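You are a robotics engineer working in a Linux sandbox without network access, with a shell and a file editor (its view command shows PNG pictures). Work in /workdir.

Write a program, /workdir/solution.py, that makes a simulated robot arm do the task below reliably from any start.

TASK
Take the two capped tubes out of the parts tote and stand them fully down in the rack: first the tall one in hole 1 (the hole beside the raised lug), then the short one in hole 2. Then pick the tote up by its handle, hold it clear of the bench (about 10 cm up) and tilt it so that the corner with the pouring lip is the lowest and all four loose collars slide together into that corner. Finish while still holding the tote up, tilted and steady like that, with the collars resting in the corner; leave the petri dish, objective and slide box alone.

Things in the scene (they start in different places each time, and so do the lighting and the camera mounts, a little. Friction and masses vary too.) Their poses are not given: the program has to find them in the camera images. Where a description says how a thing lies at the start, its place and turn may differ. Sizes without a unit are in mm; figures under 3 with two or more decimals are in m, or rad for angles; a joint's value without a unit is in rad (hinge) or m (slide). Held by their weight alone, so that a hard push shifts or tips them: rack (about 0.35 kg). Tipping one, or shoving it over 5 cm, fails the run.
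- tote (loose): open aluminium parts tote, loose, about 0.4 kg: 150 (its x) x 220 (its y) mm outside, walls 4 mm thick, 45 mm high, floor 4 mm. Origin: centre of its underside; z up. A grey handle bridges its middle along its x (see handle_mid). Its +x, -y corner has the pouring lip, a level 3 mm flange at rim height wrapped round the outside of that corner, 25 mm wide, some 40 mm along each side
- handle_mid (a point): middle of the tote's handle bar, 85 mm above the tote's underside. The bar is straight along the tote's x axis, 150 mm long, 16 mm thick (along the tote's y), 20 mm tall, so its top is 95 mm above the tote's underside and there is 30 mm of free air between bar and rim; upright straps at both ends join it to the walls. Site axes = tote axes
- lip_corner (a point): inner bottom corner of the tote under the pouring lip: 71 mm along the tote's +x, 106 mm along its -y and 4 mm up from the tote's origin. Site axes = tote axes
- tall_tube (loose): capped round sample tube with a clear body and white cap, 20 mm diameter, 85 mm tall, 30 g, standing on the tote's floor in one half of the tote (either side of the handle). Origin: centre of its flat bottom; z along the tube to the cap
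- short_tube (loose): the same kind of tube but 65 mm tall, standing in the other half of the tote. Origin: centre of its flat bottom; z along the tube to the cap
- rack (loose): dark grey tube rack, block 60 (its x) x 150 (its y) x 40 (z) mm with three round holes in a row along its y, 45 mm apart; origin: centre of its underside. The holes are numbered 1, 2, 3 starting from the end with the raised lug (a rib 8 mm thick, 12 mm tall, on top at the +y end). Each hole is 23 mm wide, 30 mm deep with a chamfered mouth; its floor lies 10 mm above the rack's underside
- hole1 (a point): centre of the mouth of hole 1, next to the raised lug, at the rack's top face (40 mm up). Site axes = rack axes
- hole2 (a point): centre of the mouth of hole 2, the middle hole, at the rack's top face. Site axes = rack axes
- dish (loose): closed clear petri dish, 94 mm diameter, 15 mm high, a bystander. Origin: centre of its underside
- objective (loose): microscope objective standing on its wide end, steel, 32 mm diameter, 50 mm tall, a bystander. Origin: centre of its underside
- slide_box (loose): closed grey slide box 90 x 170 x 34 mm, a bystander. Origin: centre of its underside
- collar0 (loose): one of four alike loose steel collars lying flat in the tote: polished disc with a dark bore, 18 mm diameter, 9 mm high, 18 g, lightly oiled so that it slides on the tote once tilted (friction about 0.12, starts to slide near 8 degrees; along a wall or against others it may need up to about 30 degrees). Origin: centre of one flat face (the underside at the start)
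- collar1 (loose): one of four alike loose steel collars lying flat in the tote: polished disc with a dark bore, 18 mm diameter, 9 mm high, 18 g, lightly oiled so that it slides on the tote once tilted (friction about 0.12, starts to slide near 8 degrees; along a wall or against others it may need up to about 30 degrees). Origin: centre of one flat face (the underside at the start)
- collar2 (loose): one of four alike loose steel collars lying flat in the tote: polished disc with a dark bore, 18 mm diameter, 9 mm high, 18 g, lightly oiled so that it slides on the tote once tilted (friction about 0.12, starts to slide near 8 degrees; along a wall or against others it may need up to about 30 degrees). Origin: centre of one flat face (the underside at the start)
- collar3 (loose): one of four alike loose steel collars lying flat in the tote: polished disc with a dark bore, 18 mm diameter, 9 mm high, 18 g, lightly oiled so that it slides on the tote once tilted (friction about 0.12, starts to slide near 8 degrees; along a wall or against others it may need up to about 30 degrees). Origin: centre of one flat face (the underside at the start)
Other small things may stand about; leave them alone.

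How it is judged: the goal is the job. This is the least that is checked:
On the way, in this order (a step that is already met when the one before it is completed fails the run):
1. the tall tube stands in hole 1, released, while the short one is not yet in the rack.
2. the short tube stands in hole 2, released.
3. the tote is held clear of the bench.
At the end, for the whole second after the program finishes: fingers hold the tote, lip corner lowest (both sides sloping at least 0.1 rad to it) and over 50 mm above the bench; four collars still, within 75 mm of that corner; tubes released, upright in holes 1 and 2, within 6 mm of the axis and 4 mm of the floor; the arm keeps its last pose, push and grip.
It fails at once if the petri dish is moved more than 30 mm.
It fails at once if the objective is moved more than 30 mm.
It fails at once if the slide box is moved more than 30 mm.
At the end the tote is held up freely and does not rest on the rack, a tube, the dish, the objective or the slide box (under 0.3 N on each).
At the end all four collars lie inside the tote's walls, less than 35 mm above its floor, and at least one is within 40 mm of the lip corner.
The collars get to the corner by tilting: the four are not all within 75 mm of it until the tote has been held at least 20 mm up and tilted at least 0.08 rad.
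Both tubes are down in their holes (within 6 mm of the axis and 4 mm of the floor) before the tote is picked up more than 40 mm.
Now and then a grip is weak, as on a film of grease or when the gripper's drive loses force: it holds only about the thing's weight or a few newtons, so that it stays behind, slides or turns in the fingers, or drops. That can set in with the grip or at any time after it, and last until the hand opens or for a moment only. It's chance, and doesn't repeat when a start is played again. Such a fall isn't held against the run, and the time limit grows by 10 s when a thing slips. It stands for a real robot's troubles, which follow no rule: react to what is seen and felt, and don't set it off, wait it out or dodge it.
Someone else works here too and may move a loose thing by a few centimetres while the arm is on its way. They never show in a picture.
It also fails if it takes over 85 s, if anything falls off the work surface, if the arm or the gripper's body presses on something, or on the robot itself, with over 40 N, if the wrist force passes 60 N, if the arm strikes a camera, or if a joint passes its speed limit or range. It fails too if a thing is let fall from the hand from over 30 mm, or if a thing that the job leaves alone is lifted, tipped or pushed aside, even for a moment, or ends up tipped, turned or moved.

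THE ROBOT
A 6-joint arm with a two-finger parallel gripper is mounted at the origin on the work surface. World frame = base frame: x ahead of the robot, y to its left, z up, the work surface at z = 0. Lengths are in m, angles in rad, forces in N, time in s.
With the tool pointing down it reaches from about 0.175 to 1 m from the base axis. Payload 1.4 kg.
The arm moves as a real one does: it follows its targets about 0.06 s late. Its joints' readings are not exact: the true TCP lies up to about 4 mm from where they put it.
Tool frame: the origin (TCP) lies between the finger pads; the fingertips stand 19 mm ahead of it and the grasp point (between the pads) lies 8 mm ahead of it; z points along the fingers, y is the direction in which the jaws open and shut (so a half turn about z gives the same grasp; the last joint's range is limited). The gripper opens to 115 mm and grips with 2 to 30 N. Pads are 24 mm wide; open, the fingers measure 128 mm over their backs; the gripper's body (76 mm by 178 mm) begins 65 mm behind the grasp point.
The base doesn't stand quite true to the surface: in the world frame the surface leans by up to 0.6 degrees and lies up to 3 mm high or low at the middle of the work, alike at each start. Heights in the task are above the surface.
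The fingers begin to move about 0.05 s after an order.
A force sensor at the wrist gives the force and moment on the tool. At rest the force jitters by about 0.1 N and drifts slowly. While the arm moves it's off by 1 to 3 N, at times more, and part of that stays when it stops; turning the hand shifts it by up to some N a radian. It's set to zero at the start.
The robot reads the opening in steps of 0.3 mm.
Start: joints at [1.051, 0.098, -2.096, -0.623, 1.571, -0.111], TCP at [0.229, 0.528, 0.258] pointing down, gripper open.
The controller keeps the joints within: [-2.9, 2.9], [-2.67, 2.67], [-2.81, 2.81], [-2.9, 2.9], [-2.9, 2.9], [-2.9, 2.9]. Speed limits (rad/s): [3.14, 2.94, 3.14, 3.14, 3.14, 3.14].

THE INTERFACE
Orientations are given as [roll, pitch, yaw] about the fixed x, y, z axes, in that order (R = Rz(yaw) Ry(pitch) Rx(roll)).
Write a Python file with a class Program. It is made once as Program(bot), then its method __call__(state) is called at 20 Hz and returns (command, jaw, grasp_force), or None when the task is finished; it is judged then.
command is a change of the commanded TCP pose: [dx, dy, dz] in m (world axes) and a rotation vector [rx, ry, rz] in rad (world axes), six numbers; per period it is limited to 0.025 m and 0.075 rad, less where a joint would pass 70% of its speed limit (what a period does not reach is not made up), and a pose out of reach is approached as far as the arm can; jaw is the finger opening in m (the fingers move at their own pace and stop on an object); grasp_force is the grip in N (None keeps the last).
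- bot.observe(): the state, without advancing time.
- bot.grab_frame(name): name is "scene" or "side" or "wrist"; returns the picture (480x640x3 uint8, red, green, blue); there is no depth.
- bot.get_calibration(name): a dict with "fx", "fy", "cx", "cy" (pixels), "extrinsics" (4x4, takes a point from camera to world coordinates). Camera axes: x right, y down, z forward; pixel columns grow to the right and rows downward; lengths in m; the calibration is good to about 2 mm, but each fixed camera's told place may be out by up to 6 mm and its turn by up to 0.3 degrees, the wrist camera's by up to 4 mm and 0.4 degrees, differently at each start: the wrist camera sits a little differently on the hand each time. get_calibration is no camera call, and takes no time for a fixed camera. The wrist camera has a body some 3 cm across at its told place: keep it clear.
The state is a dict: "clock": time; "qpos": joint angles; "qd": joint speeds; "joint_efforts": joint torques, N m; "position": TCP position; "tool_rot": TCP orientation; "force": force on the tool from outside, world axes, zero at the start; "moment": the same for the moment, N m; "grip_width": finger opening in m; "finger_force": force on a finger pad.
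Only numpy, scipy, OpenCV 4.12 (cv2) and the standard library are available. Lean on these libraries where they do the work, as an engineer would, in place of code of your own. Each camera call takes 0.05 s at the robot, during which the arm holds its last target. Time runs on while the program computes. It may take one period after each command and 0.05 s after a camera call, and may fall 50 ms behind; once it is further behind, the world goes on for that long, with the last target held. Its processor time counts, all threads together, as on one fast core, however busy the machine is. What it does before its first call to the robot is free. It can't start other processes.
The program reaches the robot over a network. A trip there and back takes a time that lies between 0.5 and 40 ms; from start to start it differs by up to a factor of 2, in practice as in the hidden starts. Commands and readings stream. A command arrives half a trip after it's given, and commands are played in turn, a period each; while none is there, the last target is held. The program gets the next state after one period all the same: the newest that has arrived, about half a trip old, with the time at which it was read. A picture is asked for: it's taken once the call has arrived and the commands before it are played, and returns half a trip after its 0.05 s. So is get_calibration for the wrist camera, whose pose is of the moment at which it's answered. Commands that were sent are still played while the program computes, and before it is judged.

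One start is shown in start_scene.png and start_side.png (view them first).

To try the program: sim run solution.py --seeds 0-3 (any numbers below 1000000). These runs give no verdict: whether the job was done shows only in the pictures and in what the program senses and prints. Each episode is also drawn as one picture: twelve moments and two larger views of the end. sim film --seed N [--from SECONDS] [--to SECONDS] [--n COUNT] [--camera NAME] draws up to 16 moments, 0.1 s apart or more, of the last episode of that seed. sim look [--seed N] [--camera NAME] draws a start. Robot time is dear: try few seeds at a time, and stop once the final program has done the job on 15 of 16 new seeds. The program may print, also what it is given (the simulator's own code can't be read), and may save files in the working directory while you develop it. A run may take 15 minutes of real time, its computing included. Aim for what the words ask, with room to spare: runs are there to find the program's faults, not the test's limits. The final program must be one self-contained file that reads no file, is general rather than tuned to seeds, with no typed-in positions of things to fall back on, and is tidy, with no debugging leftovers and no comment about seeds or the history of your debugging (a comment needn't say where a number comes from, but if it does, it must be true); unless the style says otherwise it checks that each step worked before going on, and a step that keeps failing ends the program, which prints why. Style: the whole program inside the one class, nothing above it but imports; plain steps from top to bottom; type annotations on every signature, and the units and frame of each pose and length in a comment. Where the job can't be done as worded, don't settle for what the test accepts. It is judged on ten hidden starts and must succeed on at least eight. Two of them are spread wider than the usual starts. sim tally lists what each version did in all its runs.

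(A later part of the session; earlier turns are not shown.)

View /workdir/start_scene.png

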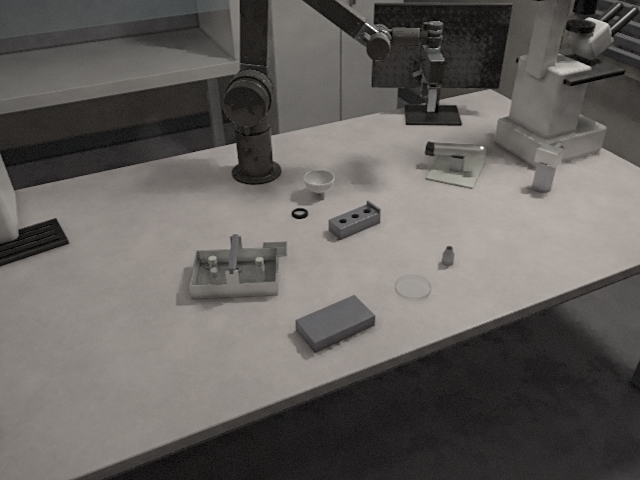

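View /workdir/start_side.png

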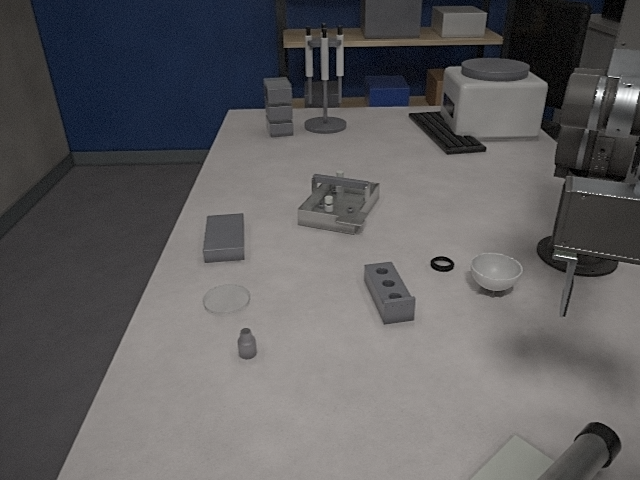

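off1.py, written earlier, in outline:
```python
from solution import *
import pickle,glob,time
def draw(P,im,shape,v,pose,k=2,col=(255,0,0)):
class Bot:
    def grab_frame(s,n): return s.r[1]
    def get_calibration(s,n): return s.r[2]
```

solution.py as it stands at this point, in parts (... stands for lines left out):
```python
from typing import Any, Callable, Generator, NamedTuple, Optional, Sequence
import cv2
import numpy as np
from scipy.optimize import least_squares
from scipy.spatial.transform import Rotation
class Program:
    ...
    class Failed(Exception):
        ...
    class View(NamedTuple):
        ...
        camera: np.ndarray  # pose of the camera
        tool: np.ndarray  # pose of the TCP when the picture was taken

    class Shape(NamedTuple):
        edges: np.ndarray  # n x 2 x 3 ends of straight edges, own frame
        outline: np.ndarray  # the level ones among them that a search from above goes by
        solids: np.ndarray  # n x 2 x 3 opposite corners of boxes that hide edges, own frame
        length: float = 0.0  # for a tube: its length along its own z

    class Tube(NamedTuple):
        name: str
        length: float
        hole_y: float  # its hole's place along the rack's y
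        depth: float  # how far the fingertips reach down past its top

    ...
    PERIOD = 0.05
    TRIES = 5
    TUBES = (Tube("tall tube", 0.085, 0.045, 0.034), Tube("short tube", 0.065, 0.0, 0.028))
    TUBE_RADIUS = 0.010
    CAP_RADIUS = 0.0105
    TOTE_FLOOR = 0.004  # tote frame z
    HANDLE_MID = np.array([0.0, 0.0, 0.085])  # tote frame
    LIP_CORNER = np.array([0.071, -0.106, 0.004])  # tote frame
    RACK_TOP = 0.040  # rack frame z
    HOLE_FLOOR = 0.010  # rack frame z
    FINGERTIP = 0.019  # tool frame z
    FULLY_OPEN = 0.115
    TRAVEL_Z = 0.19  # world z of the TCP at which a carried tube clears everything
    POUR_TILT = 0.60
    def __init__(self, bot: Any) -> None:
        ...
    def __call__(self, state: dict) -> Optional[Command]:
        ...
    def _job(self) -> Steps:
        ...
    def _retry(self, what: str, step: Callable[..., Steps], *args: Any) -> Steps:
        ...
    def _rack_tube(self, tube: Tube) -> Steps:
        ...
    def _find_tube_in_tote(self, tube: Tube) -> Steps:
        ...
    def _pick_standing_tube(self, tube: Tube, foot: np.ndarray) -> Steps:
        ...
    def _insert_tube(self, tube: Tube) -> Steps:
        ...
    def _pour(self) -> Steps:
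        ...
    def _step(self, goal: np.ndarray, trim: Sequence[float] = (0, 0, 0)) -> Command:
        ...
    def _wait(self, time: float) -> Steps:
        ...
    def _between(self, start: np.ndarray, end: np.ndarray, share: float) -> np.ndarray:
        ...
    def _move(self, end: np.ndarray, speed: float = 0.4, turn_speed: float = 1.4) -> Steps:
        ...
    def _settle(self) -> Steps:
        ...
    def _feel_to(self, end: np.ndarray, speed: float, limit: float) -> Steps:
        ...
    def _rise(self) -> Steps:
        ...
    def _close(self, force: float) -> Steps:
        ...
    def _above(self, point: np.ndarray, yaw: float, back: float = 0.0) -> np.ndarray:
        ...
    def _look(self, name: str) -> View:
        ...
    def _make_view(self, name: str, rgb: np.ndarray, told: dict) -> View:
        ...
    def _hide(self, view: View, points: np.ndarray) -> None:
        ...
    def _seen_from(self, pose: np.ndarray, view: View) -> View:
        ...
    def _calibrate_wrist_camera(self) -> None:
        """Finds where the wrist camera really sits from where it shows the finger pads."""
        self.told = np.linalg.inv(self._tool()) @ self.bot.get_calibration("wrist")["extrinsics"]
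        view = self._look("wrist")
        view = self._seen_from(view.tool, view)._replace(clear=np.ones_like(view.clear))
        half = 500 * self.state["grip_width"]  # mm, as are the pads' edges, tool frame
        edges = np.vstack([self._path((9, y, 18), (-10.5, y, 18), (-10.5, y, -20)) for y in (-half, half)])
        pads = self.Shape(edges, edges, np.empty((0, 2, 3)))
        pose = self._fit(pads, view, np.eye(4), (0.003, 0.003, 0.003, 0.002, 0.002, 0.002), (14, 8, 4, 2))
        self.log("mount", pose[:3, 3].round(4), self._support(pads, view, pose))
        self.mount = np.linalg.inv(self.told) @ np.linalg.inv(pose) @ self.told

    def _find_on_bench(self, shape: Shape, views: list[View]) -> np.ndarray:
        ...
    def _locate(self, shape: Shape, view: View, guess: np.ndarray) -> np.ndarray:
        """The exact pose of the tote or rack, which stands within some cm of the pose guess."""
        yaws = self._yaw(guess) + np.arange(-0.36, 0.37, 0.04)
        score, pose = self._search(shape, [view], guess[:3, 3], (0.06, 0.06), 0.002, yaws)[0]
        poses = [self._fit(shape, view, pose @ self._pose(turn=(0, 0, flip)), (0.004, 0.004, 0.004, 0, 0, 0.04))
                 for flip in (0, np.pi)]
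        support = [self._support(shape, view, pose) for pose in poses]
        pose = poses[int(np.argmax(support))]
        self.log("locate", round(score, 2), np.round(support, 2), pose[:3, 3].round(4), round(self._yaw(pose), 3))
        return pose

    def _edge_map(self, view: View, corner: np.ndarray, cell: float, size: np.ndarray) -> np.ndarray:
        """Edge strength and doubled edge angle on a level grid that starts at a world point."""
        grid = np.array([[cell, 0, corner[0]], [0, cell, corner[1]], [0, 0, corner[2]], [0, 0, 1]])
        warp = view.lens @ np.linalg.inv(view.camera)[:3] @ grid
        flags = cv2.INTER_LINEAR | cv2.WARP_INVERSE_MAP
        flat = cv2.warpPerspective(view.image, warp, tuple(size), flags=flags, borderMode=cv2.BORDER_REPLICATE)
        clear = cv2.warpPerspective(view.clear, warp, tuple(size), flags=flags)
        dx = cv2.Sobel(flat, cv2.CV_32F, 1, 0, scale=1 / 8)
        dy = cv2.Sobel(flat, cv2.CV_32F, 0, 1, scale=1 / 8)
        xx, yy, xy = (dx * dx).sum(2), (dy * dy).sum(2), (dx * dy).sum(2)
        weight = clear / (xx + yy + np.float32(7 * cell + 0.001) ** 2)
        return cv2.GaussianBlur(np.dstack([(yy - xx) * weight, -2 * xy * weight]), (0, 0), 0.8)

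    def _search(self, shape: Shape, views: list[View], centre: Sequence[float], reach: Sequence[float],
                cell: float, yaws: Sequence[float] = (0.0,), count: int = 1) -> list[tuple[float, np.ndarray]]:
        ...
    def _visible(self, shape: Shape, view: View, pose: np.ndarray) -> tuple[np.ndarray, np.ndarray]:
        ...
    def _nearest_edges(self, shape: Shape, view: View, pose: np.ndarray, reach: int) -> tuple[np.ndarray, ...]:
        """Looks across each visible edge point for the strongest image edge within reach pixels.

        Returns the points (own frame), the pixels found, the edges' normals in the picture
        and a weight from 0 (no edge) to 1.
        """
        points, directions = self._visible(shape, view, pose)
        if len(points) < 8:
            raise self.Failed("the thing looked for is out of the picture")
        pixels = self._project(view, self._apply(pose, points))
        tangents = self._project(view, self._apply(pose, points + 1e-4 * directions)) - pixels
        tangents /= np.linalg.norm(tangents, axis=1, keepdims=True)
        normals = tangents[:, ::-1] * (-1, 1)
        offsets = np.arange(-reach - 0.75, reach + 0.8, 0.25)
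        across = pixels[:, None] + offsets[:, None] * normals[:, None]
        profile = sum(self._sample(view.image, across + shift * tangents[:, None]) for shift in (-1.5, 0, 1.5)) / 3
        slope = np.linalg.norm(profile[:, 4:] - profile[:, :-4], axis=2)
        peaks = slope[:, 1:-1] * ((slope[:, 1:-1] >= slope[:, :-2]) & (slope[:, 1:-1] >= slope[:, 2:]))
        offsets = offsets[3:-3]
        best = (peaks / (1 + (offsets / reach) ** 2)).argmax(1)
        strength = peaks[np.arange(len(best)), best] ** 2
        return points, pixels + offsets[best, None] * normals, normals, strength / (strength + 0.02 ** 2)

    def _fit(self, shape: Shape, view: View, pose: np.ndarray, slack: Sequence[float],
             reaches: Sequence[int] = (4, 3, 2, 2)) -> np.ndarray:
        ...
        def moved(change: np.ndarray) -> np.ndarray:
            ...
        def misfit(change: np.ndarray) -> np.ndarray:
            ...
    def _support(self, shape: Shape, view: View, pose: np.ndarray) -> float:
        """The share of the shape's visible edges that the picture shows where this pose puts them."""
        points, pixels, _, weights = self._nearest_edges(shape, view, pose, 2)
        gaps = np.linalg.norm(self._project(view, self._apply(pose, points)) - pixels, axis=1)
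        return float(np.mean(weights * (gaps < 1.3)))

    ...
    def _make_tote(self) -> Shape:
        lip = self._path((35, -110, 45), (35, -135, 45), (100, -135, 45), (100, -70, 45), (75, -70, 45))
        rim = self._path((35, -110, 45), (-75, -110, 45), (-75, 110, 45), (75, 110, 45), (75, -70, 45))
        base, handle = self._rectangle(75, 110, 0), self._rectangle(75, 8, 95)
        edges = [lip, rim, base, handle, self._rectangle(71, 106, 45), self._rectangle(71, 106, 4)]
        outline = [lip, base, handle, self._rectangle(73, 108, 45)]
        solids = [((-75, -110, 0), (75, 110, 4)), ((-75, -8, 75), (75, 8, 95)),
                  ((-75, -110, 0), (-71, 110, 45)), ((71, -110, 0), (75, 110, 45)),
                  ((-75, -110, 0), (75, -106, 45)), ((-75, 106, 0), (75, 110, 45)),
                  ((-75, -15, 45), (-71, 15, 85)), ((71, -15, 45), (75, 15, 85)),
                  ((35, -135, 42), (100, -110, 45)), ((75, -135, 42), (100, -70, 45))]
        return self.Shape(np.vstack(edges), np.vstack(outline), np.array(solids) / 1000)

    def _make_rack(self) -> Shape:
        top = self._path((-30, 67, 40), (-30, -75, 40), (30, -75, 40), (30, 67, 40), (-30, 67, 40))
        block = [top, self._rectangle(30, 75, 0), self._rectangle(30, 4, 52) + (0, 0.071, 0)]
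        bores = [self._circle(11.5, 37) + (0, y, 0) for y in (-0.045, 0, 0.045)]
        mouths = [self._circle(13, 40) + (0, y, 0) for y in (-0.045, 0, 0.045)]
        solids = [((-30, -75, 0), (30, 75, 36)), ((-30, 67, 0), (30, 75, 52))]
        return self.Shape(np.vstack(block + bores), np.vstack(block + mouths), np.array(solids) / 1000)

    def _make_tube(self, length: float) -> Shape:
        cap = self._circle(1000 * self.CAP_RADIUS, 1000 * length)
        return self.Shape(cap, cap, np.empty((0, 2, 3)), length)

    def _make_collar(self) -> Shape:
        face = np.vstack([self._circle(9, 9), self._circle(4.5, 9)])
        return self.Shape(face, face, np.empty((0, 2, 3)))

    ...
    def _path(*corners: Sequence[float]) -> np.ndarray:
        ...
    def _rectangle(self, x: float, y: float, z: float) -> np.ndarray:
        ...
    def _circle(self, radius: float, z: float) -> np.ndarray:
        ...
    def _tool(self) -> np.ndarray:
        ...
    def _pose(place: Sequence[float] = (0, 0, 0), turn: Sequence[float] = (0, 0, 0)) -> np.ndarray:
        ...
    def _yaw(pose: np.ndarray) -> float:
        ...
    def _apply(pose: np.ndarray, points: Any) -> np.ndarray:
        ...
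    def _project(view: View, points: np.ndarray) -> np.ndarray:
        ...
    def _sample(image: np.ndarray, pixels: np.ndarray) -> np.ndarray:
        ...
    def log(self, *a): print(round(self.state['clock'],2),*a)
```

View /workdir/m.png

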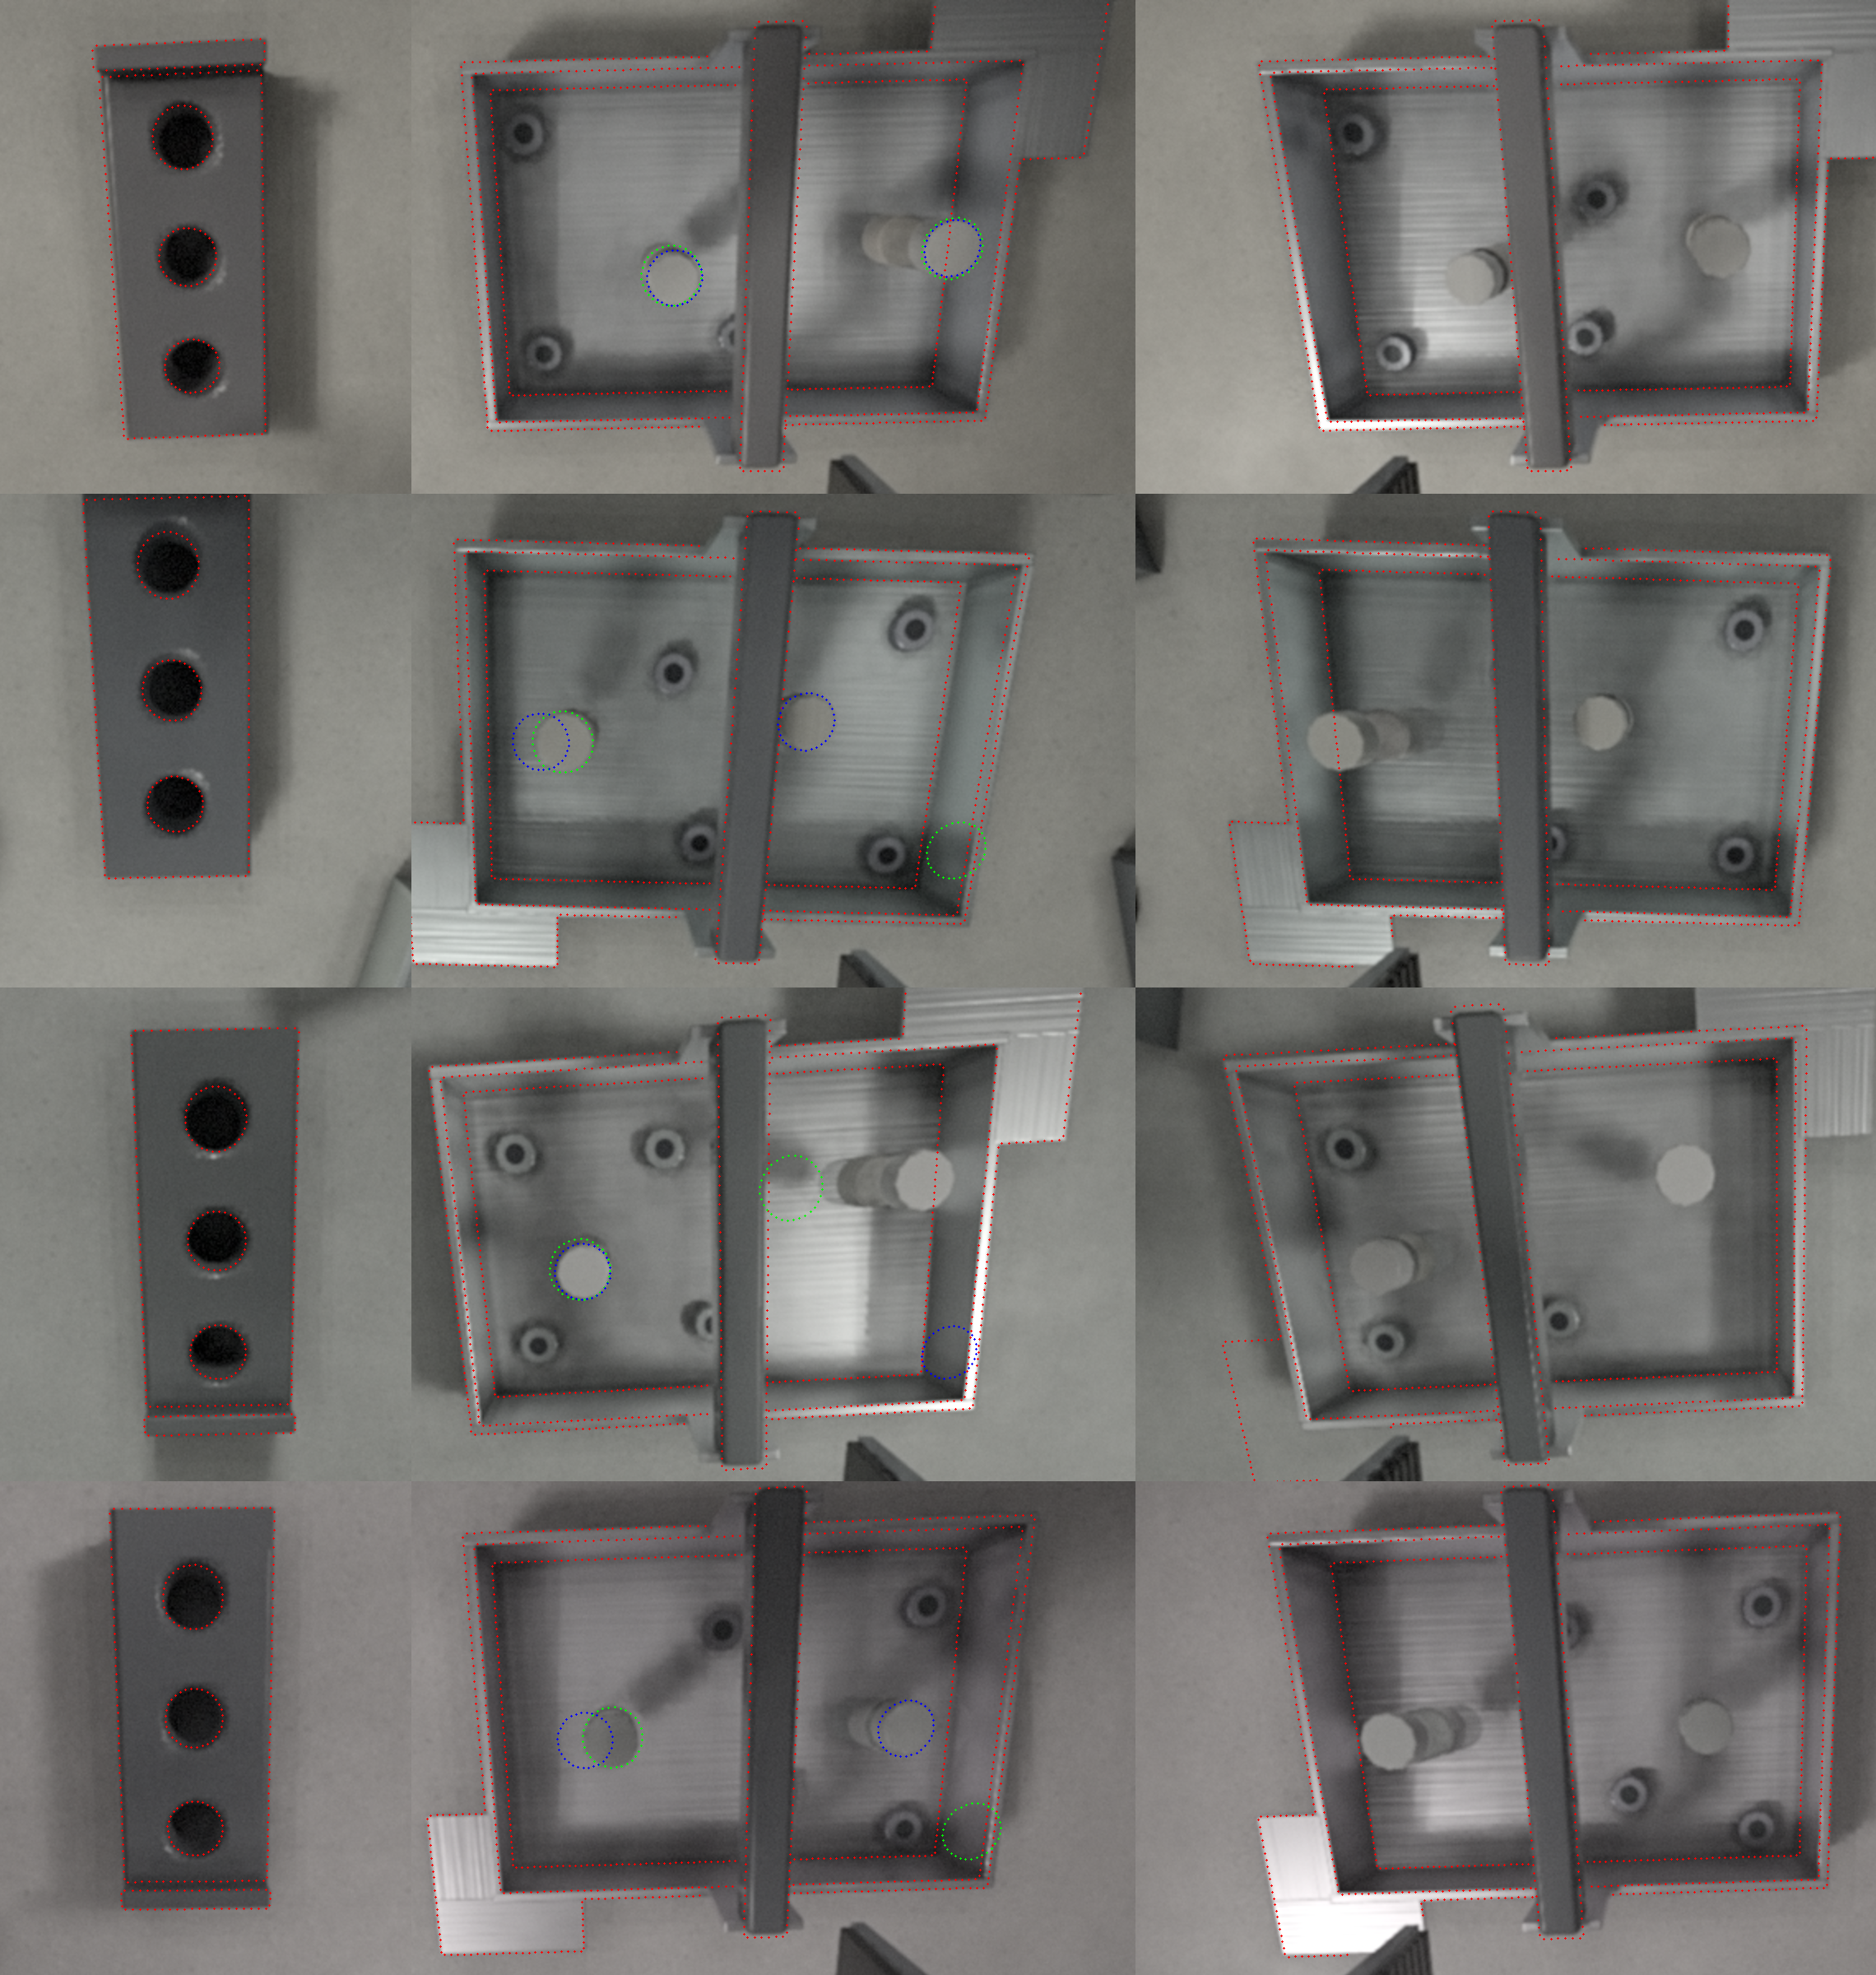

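```bash
cd /workdir; cat > off2.py <<'E'
from off1 import *
import io,contextlib
Program.log=lambda *a:None
D=[]
for f in sorted(glob.glob('d/c*')):
    rec,T,K=pickle.load(open(f,'rb')); D.append((rec,Program._pose(T[:3],(0,0,T[3])),Program._pose(K[:3],(0,0,K[3]))))
for k1 in (0.03,0,-0.02,-0.04,-0.06,-0.08,-0.11):
    S=[];Z=[]
    for rec,T,K in D:
        rec2=[]
        for n,im,c,st in rec:
            A=np.array([[c['fx'],0,c['cx']],[0,c['fy'],c['cy']],[0,0,1]]); rec2.append((n,cv2.undistort(im,A,np.array([k1,0,0,0])),c,st))
        b=Bot(); P=Program(b); b.r=rec2[2]; P.state=rec[2][3]; P._calibrate_wrist_camera()
        for i in range(3,8):
            b.r=rec2[i];v=P._look('wrist');sh=P.rack_shape if i<5 else P.tote_shape
            p=P._locate(sh,v,K if i<5 else T)
            pts,px,n,w=P._nearest_edges(sh,v,p,2); g=np.linalg.norm(P._project(v,P._apply(p,pts))-px,axis=1)
            S.append(np.mean(w*(g<.5)));Z.append(p[2,3]*1000)
    print(k1,np.reshape(S,(4,5)).mean(0).round(3),np.reshape(Z,(4,5)).mean(0).round(1),np.reshape(S,(4,5))[:,2:].mean(1).round(2))
E
python3 off2.py
```

```text
0.03 [0.404 0.461 0.404 0.365 0.368] [0.2 2.2 1.4 2.  1.5] [0.42 0.37 0.35 0.38]
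0 [0.496 0.509 0.364 0.417 0.423] [-0.3  1.3  2.3  3.5  2.8] [0.47 0.4  0.36 0.36]
-0.02 [0.458 0.492 0.353 0.421 0.383] [0.3 1.3 1.7 2.3 3.5] [0.38 0.4  0.41 0.35]
-0.04 [0.46  0.477 0.305 0.312 0.343] [0.6 1.1 1.2 1.9 2.6] [0.35 0.33 0.31 0.29]
-0.06 [0.453 0.503 0.267 0.284 0.292] [0.3 1.2 2.3 0.7 2.9] [0.32 0.25 0.29 0.26]
-0.08 [0.451 0.46  0.273 0.269 0.265] [-0.2  1.   0.9  1.8  2.4] [0.28 0.27 0.28 0.25]
-0.11 [0.399 0.498 0.226 0.246 0.231] [0.9 0.5 1.1 2.3 2.2] [0.27 0.23 0.2  0.23]
```

```bash
cd /workdir; cat > off2.py <<'E'
from off1 import *
Program.log=lambda *a:None
ims=[]
for f in sorted(glob.glob('d/c*')):
    rec,T,K=pickle.load(open(f,'rb')); T=Program._pose(T[:3],(0,0,T[3]))
    b=Bot(); P=Program(b); b.r=rec[2]; P.state=rec[2][3]; P._calibrate_wrist_camera(); sh=P.tote_shape
    for i in range(5,8):
        b.r=rec[i];v=P._look('wrist')
        p=P._locate(sh,v,T)
        if abs(np.cos(P._yaw(p)-P._yaw(T))+1)<.5: p=p@P._pose(turn=(0,0,np.pi))
        rng=np.random.default_rng(0); o=[]
        for k in range(25):
            q=P._fit(sh,v,p@P._pose(rng.normal(size=3)*[.001,.001,.003]),(.004,.004,.004,.01,.01,.04),(3,2,2,1))
            pts,px,n,w=P._nearest_edges(sh,v,q,2); g=np.linalg.norm(P._project(v,P._apply(q,pts))-px,axis=1)
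            o.append((np.mean(w*(g<.5)),q))
        s,q=max(o,key=lambda a:a[0]); print(p[:3,3].round(4),round(s,2),q[:3,3].round(4),q[:2,2].round(3),np.round(sorted(a[0] for a in o),2)[::4])
        if i==6:
            im=cv2.resize(rec[i][1],None,fx=4,fy=4,interpolation=cv2.INTER_CUBIC); draw(P,im,sh,v,q,4); ims.append(im[:1200,100:2000])
cv2.imwrite('m.png',np.vstack(ims[2:3])[...,::-1])
E
python3 off2.py
```

View /workdir/m.png

```text
[ 0.5319 -0.1952  0.0032] 0.48 [ 0.5318 -0.1954  0.0027] [0.001 0.011] [0.25 0.36 0.42 0.44 0.45 0.47 0.48]
[ 0.5321 -0.1957  0.0033] 0.55 [ 0.5321 -0.1958  0.0035] [-0.003  0.003] [0.3  0.42 0.52 0.53 0.53 0.54 0.55]
[ 0.5323 -0.1965  0.0042] 0.55 [ 0.5325 -0.1965  0.0045] [-0.001  0.004] [0.28 0.38 0.52 0.53 0.54 0.54 0.55]
[0.5743 0.0297 0.0006] 0.51 [0.5751 0.0291 0.002 ] [-0.012  0.009] [0.32 0.34 0.44 0.47 0.49 0.49 0.51]
[0.5769 0.0288 0.0032] 0.51 [0.577  0.0286 0.0032] [-0.004  0.003] [0.25 0.35 0.45 0.47 0.48 0.48 0.51]
[0.5754 0.029  0.0026] 0.58 [0.5754 0.0288 0.0025] [-0.001  0.004] [0.31 0.36 0.51 0.53 0.55 0.56 0.58]
[ 0.5805 -0.0537  0.0031] 0.51 [ 0.5806 -0.0539  0.0027] [-0.001  0.008] [0.33 0.38 0.44 0.48 0.49 0.5  0.51]
[ 0.5816 -0.0536  0.0038] 0.49 [ 0.5809 -0.054   0.0029] [0.002 0.002] [0.25 0.33 0.39 0.46 0.46 0.47 0.49]
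[ 0.5817 -0.055   0.0039] 0.5 [ 0.5815 -0.055   0.0039] [0.001 0.006] [0.25 0.39 0.42 0.43 0.45 0.46 0.5 ]
[ 0.5294 -0.2497  0.0024] 0.43 [ 0.5299 -0.2504  0.0031] [-0.004  0.017] [0.28 0.33 0.38 0.39 0.4  0.41 0.43]
[ 0.5307 -0.2506  0.0039] 0.5 [ 0.5306 -0.2507  0.004 ] [-0.001  0.008] [0.32 0.41 0.46 0.47 0.48 0.48 0.5 ]
[ 5.292e-01 -2.489e-01  4.000e-04] 0.47 [ 0.5307 -0.2508  0.0041] [0.001 0.011] [0.28 0.32 0.34 0.36 0.38 0.42 0.47]
```

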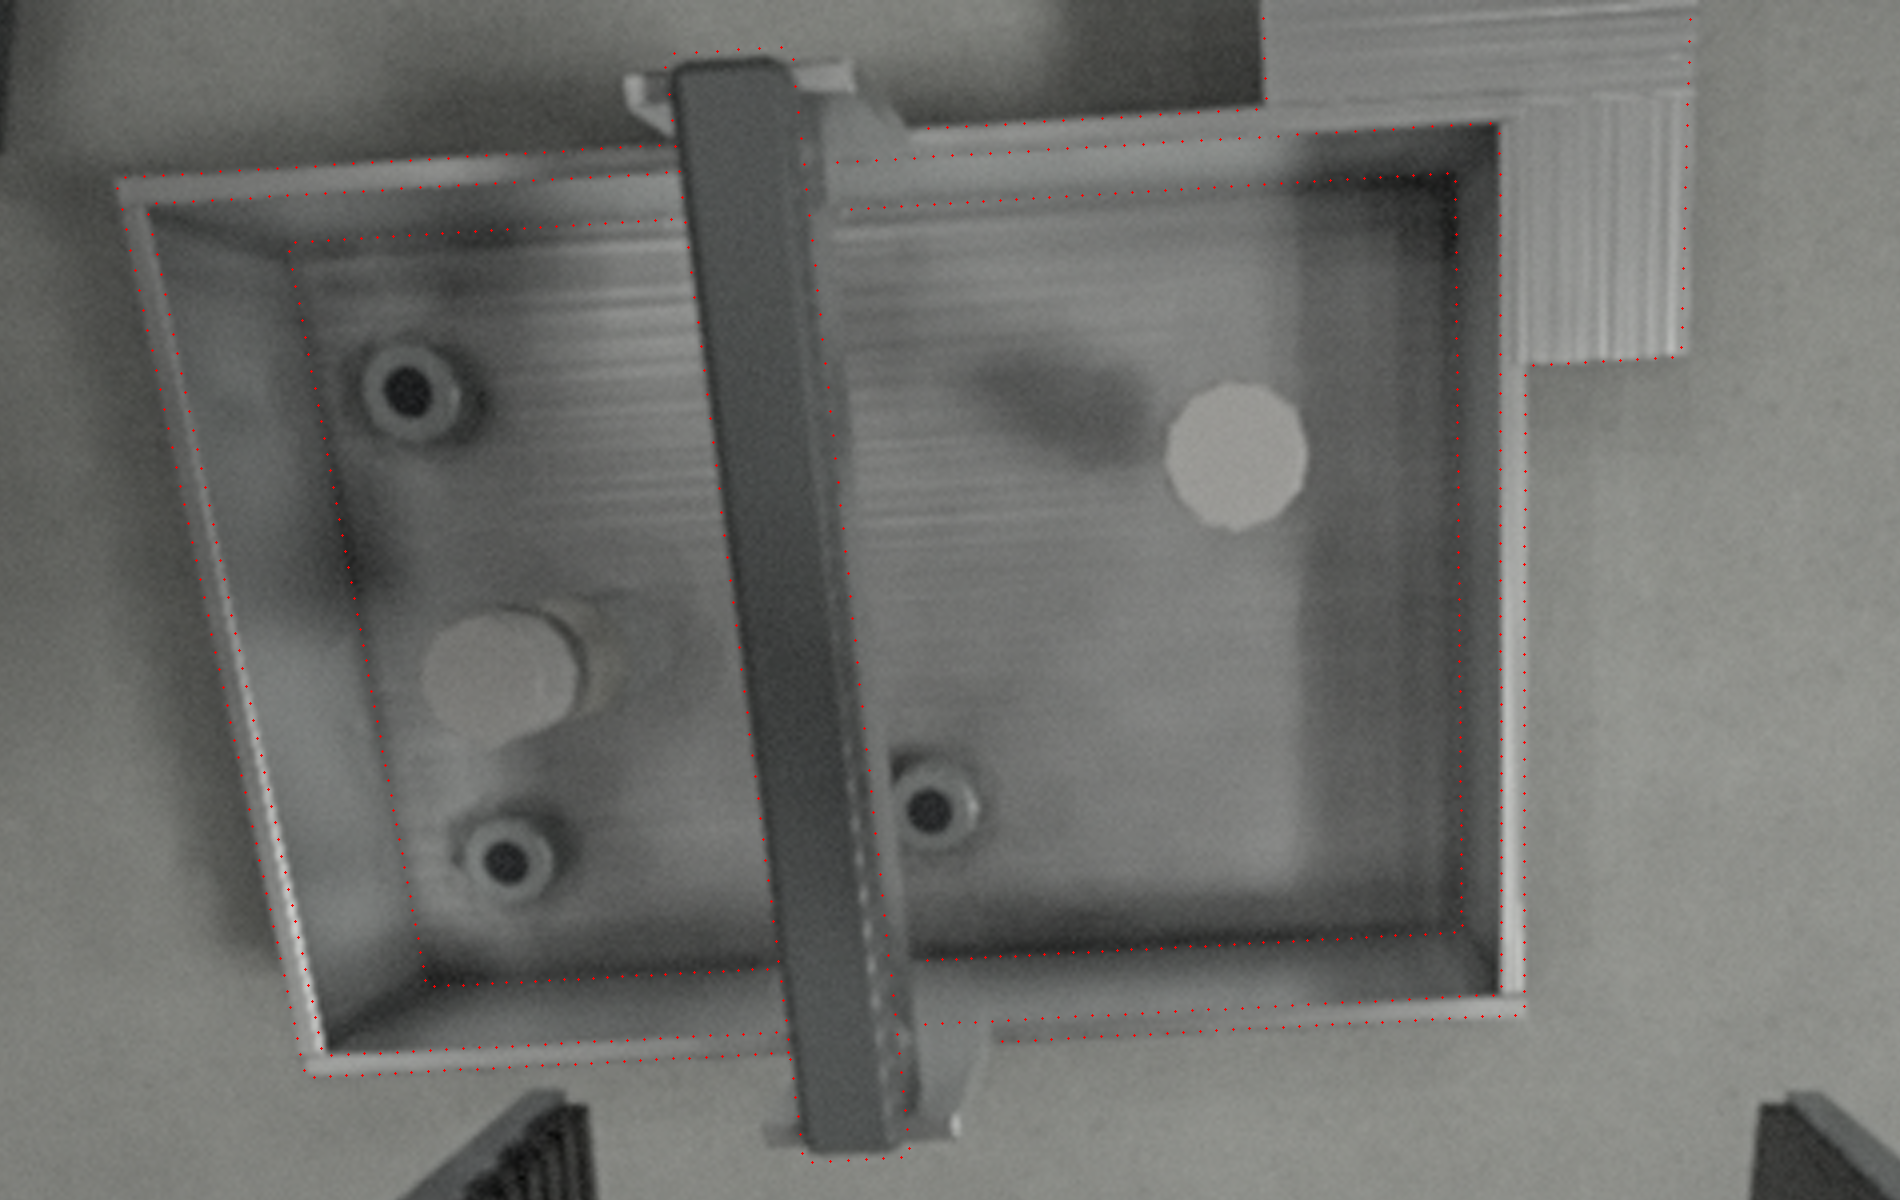

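```bash
cd /workdir; python3 - <<'E'
s=open('solution.py').read()
s=s.replace('''        length: float = 0.0  # for a tube: its length along its own z
''','''        mark: Optional[np.ndarray] = None  # the edges that tell one end from the other
''')
s=s.replace("np.empty((0, 2, 3)), length)","np.empty((0, 2, 3)))")
s=s.replace("self._rectangle(75, 8, 95)","self._rectangle(74, 7.5, 94)").replace("(-75, -15, 45), (-71, 15, 85)), ((71, -15, 45), (75, 15, 85)","(-75, -17, 45), (-71, 17, 87)), ((71, -17, 45), (75, 17, 87)").replace("((-75, -8, 75), (75, 8, 95))","((-74, -7.5, 75), (74, 7.5, 94))")
s=s.replace("np.vstack(outline), np.array(solids) / 1000)","np.vstack(outline), np.array(solids) / 1000, lip)")
s=s.replace('''        block = [top, self._rectangle(30, 75, 0), self._rectangle(30, 4, 52) + (0, 0.071, 0)]''','''        lug = self._rectangle(30, 4, 52) + (0, 0.071, 0)
        block = [top, self._rectangle(30, 75, 0), lug]''').replace("np.vstack(block + mouths), np.array(solids) / 1000)","np.vstack(block + mouths), np.array(solids) / 1000, lug)")
a=s.index("        poses = [self._fit(shape, view, pose @");b=s.index("    def _edge_map")
s=s[:a]+'''        slack = (0.004, 0.004, 0.004, 0.005, 0.005, 0.04)
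        poses = [self._fit(shape, view, pose @ self._pose((0, 0, z)), slack) for z in (-0.003, 0, 0.003)]
        support = [self._support(shape, view, pose) for pose in poses]
        pose = poses[int(np.argmax(support))]
        marks=[self._support(shape._replace(edges=shape.mark), view, pose @ self._pose(turn=(0, 0, flip))) for flip in (0, np.pi)]
        self.log("locate", round(score, 2), np.round(support, 2), np.round(marks,2), pose[:3, 3].round(4), round(self._yaw(pose), 3))
        return pose

'''+s[b:]
s=s.replace('''        if len(points) < 8:
            raise self.Failed("the thing looked for is out of the picture")
''','').replace('''        points, pixels, _, weights = self._nearest_edges(shape, view, pose, 2)
''','''        if len(self._visible(shape, view, pose)[0]) < 8:
            return 0.0
        points, pixels, _, weights = self._nearest_edges(shape, view, pose, 2)
''').replace("(gaps < 1.3)","(gaps < 0.9)")
open('solution.py','w').write(s)
E
cat > off3.py <<'E'
from off1 import *
VS=[]
for f in sorted(glob.glob('d/c*')):
    rec,T,K=pickle.load(open(f,'rb')); T=Program._pose(T[:3],(0,0,T[3]));K=Program._pose(K[:3],(0,0,K[3]))
    b=Bot(); P=Program(b); b.r=rec[2]; P.state=rec[2][3]; P._calibrate_wrist_camera(); vs=[]
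    for i in range(3,8):
        b.r=rec[i];v=P._look('wrist'); p=P._locate(P.tote_shape if i>4 else P.rack_shape,v,T if i>4 else K)
        if i>4: vs.append(P._seen_from(p,v))
    VS.append(vs)
cell=.0008
def cap(v,z,floor,dog,pen,R):
    corner=np.array([-.075,-.11,z]);size=(188,276)
    grid = np.array([[cell, 0, corner[0]], [0, cell, corner[1]], [0, 0, corner[2]], [0, 0, 1]])
    warp = v.lens @ np.linalg.inv(v.camera)[:3] @ grid
    flat=cv2.warpPerspective(v.image,warp,size,flags=cv2.INTER_LINEAR|cv2.WARP_INVERSE_MAP,borderMode=cv2.BORDER_REPLICATE)
    dx = cv2.Sobel(flat, cv2.CV_32F, 1, 0, scale=1 / 8);dy = cv2.Sobel(flat, cv2.CV_32F, 0, 1, scale=1 / 8)
    xx, yy, xy = (dx * dx).sum(2), (dy * dy).sum(2), (dx * dy).sum(2)
    E=xx+yy; w=1/(E+floor**2+dog*cv2.GaussianBlur(E,(0,0),2.5))
    F=np.dstack([(xx-yy)*w,2*xy*w,E/(E+floor**2)]).astype(np.float32)
    Y,X=np.mgrid[-16:17,-16:17]*cell;r=np.hypot(X,Y);a=2*np.arctan2(Y,X);ring=np.exp(-.5*((r-R)/.0007)**2);ring/=ring.sum();inn=(r<R-.0025)*1.;inn/=inn.sum()
    return cv2.matchTemplate(F,np.dstack([ring*np.cos(a),ring*np.sin(a),-pen*inn]).astype(np.float32),cv2.TM_CCORR)
def peaks(S):
    S=S.copy();o=[]
    for k in range(3):
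        j,i=np.unravel_index(S.argmax(),S.shape);o.append((round(float(S[j,i]),2),round(-75+(i+16)*.8),round(-110+(j+16)*.8)));S[max(j-15,0):j+15,max(i-15,0):i+15]=-1
    return o
for floor,dog,pen,R in[(.007,0,1,.0102),(.005,.5,.5,.0102),(.01,0,1,.0102)]:
    print(floor,dog,pen,R)
    for vs in VS:
        for z in(.089,.069):
            S=[cap(v,z,floor,dog,pen,R) for v in vs]; print('  ',z,peaks((S[0]+S[1])/2),peaks(np.minimum(S[0],S[1])),peaks(S[2])[:2])
E
python3 off3.py
```

```text
0.26 mount [-0.0013 -0.0022  0.0021] 0.9959497451782227
3.43 locate 0.63 [0.61 0.6  0.6 ] [0.89 0.15] [ 0.5366  0.2593 -0.0011] -0.179
4.15 locate 0.54 [0.67 0.7  0.69] [0.93 0.44] [0.5383 0.2601 0.0017] -0.175
6.16 locate 0.55 [0.44 0.66 0.66] [0.48 0.04] [ 0.5318 -0.1953  0.003 ] 0.121
6.97 locate 0.59 [0.4  0.72 0.72] [0.66 0.02] [ 0.5321 -0.1958  0.0036] 0.121
7.67 locate 0.55 [0.57 0.73 0.73] [0.49 0.04] [ 0.5325 -0.1966  0.0046] 0.12
0.23 mount [-0.     -0.001  -0.0006] 0.9959452748298645
3.31 locate 0.52 [0.56 0.6  0.6 ] [0.   0.14] [ 0.4041  0.2328 -0.001 ] -0.089
4.0 locate 0.55 [0.57 0.57 0.57] [0.67 0.01] [0.4053 0.2323 0.0017] -0.082
5.33 locate 0.62 [0.5  0.67 0.67] [0.56 0.08] [0.5751 0.0292 0.0024] -1.91
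6.12 locate 0.58 [0.49 0.63 0.64] [0.56 0.09] [0.577  0.0287 0.0035] -1.911
6.82 locate 0.52 [0.55 0.75 0.75] [0.91 0.07] [0.5754 0.029  0.0028] -1.91
0.24 mount [ 0.0022  0.0001 -0.002 ] 0.9953590631484985
5.06 locate 0.6 [0.61 0.62 0.64] [0.74 0.13] [0.6094 0.2056 0.0008] 0.121
5.77 locate 0.6 [0.69 0.69 0.68] [0.93 0.08] [0.6095 0.2058 0.0013] 0.122
8.57 locate 0.59 [0.52 0.68 0.69] [0.54 0.06] [ 0.5806 -0.0539  0.0029] 0.474
9.37 locate 0.6 [0.57 0.5  0.64] [0.38 0.08] [ 0.581  -0.0541  0.0033] 0.474
10.07 locate 0.51 [0.52 0.67 0.68] [0.31 0.04] [ 0.5818 -0.0551  0.0042] 0.474
0.22 mount [0.0017 0.0004 0.0035] 0.9920576214790344
5.14 locate 0.65 [0.71 0.71 0.71] [0.92 0.1 ] [0.5868 0.3199 0.0006] 0.002
5.83 locate 0.62 [0.73 0.72 0.73] [0.95 0.46] [0.5868 0.3198 0.001 ] 0.003
9.27 locate 0.6 [0.45 0.63 0.63] [0.47 0.12] [ 0.5299 -0.2503  0.0034] -2.278
10.06 locate 0.62 [0.49 0.71 0.71] [0.56 0.14] [ 0.5307 -0.2508  0.0041] -2.277
10.75 locate 0.5 [0.5  0.56 0.5 ] [0.44 0.09] [ 5.286e-01 -2.496e-01 -1.000e-04] -2.27
0.007 0 1 0.0102
   0.089 [(0.12, 4, -64), (-0.18, -4, 32), (-0.28, -13, -35)] [(0.06, 4, -64), (-0.33, -5, 29), (-0.35, 36, 20)] [(0.2, 4, -64), (0.06, -57, 63)]
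   0.069 [(0.18, -7, 30), (-0.05, 3, -75), (-0.28, 33, 41)] [(0.1, -7, 30), (-0.27, 3, -68), (-0.32, 32, 42)] [(0.43, -4, -66), (0.21, -7, 30)]
   0.089 [(0.36, -3, -64), (-0.23, 6, -18), (-0.27, -22, 74)] [(0.31, -3, -64), (-0.29, -13, 0), (-0.3, -27, 0)] [(0.41, -3, -64), (0.01, -57, -87)]
   0.069 [(0.13, -1, -74), (-0.02, -11, 24), (-0.24, -38, -48)] [(-0.12, -2, -68), (-0.24, -11, 24), (-0.29, -34, -49)] [(0.66, 4, -78), (0.14, -11, 24)]
   0.089 [(0.49, 23, -62), (-0.09, -1, 52), (-0.12, -21, -56)] [(0.48, 23, -62), (-0.17, -21, -56), (-0.25, -2, 50)] [(0.04, 10, 62), (-0.04, -53, 33)]
   0.069 [(0.37, -4, 55), (0.12, 23, -63), (-0.16, -29, -61)] [(0.06, -4, 55), (-0.14, 24, -65), (-0.18, -29, -64)] [(0.07, 3, 77), (0.01, -3, 56)]
   0.089 [(0.26, 2, -56), (-0.21, 0, 52), (-0.28, 22, -59)] [(0.16, 1, -55), (-0.29, 1, 51), (-0.38, 22, -19)] [(0.42, 3, -57), (0.39, 55, -57)]
   0.069 [(0.09, 3, 57), (0.09, 3, -64), (-0.26, -1, 85)] [(0.04, 3, 57), (-0.35, 0, 83), (-0.36, 3, -57)] [(0.71, 11, -68), (0.14, 16, -40)]
0.005 0.5 0.5 0.0102
   0.089 [(0.14, 4, -64), (-0.06, -4, 32), (-0.12, 40, -76)] [(0.1, 4, -64), (-0.16, 39, -77), (-0.17, 41, 0)] [(0.17, 4, -64), (0.02, 13, -20)]
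   0.069 [(0.15, -7, 30), (0.05, 3, -75), (-0.13, 43, -84)] [(0.08, -7, 30), (-0.13, 3, -68), (-0.16, 51, 85)] [(0.35, -4, -66), (0.18, -7, 29)]
   0.089 [(0.29, -3, -64), (-0.11, 6, -19), (-0.13, -23, 74)] [(0.24, -2, -64), (-0.14, -27, 0), (-0.16, -12, 0)] [(0.29, -3, -64), (0.03, -19, 29)]
   0.069 [(0.13, -1, -74), (0.09, -11, 24), (-0.09, 37, 57)] [(-0.05, -11, 24), (-0.05, -2, -68), (-0.13, 35, 57)] [(0.45, 5, -78), (0.14, -11, 24)]
   0.089 [(0.37, 23, -62), (-0.01, -1, 52), (-0.07, -21, -56)] [(0.37, 23, -62), (-0.13, -21, -57), (-0.14, -2, 50)] [(0.04, 11, 63), (-0.01, -52, 33)]
   0.069 [(0.29, -4, 55), (0.15, 23, -63), (-0.09, -32, -62)] [(0.09, -4, 54), (-0.06, 25, -65), (-0.1, -26, -61)] [(0.04, 3, 77), (0.03, 18, -62)]
   0.089 [(0.25, 2, -56), (-0.1, 0, 52), (-0.11, 22, -59)] [(0.2, 2, -55), (-0.15, 2, 51), (-0.17, 23, -19)] [(0.3, 4, -56), (0.27, 55, -57)]
   0.069 [(0.11, 3, -64), (0.11, 3, 57), (-0.11, -2, 85)] [(0.08, 3, 57), (-0.17, -4, 83), (-0.18, 3, -57)] [(0.51, 11, -68), (0.11, 5, 58)]
0.01 0 1 0.0102
   0.089 [(0.24, 4, -64), (-0.1, -4, 32), (-0.18, -13, -35)] [(0.19, 4, -64), (-0.22, 36, 20), (-0.25, 41, 0)] [(0.29, 4, -64), (0.18, -57, 42)]
   0.069 [(0.27, -7, 30), (0.05, 3, -75), (-0.17, 33, 40)] [(0.18, -7, 30), (-0.2, 3, -68), (-0.21, 33, 42)] [(0.51, -4, -66), (0.31, -7, 30)]
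   0.089 [(0.45, -3, -64), (-0.13, 6, -18), (-0.18, -27, 0)] [(0.39, -3, -64), (-0.18, -27, 0), (-0.2, -13, 0)] [(0.48, -3, -64), (0.06, -57, -87)]
   0.069 [(0.21, -1, -74), (0.06, -11, 24), (-0.16, -38, -48)] [(-0.05, -2, -68), (-0.16, -11, 24), (-0.21, -23, 57)] [(0.71, 4, -78), (0.23, -11, 24)]
   0.089 [(0.56, 23, -62), (-0.01, -1, 52), (-0.02, -21, -56)] [(0.55, 23, -62), (-0.08, -25, -56), (-0.15, -2, 50)] [(0.12, 10, 62), (0.05, -52, 33)]
   0.069 [(0.46, -4, 55), (0.17, 23, -63), (-0.06, -29, -61)] [(0.18, -4, 54), (-0.08, -29, -64), (-0.08, -31, -43)] [(0.13, 3, 77), (0.12, -3, 56)]
   0.089 [(0.36, 2, -56), (-0.12, 0, 52), (-0.21, 22, -59)] [(0.27, 1, -55), (-0.19, 1, 51), (-0.26, 22, -19)] [(0.51, 3, -57), (0.39, 55, -57)]
   0.069 [(0.19, 3, 57), (0.17, 3, -64), (-0.16, -1, 85)] [(0.16, 3, 57), (-0.23, 1, 83), (-0.26, 13, 84)] [(0.78, 11, -68), (0.22, 16, -40)]
```

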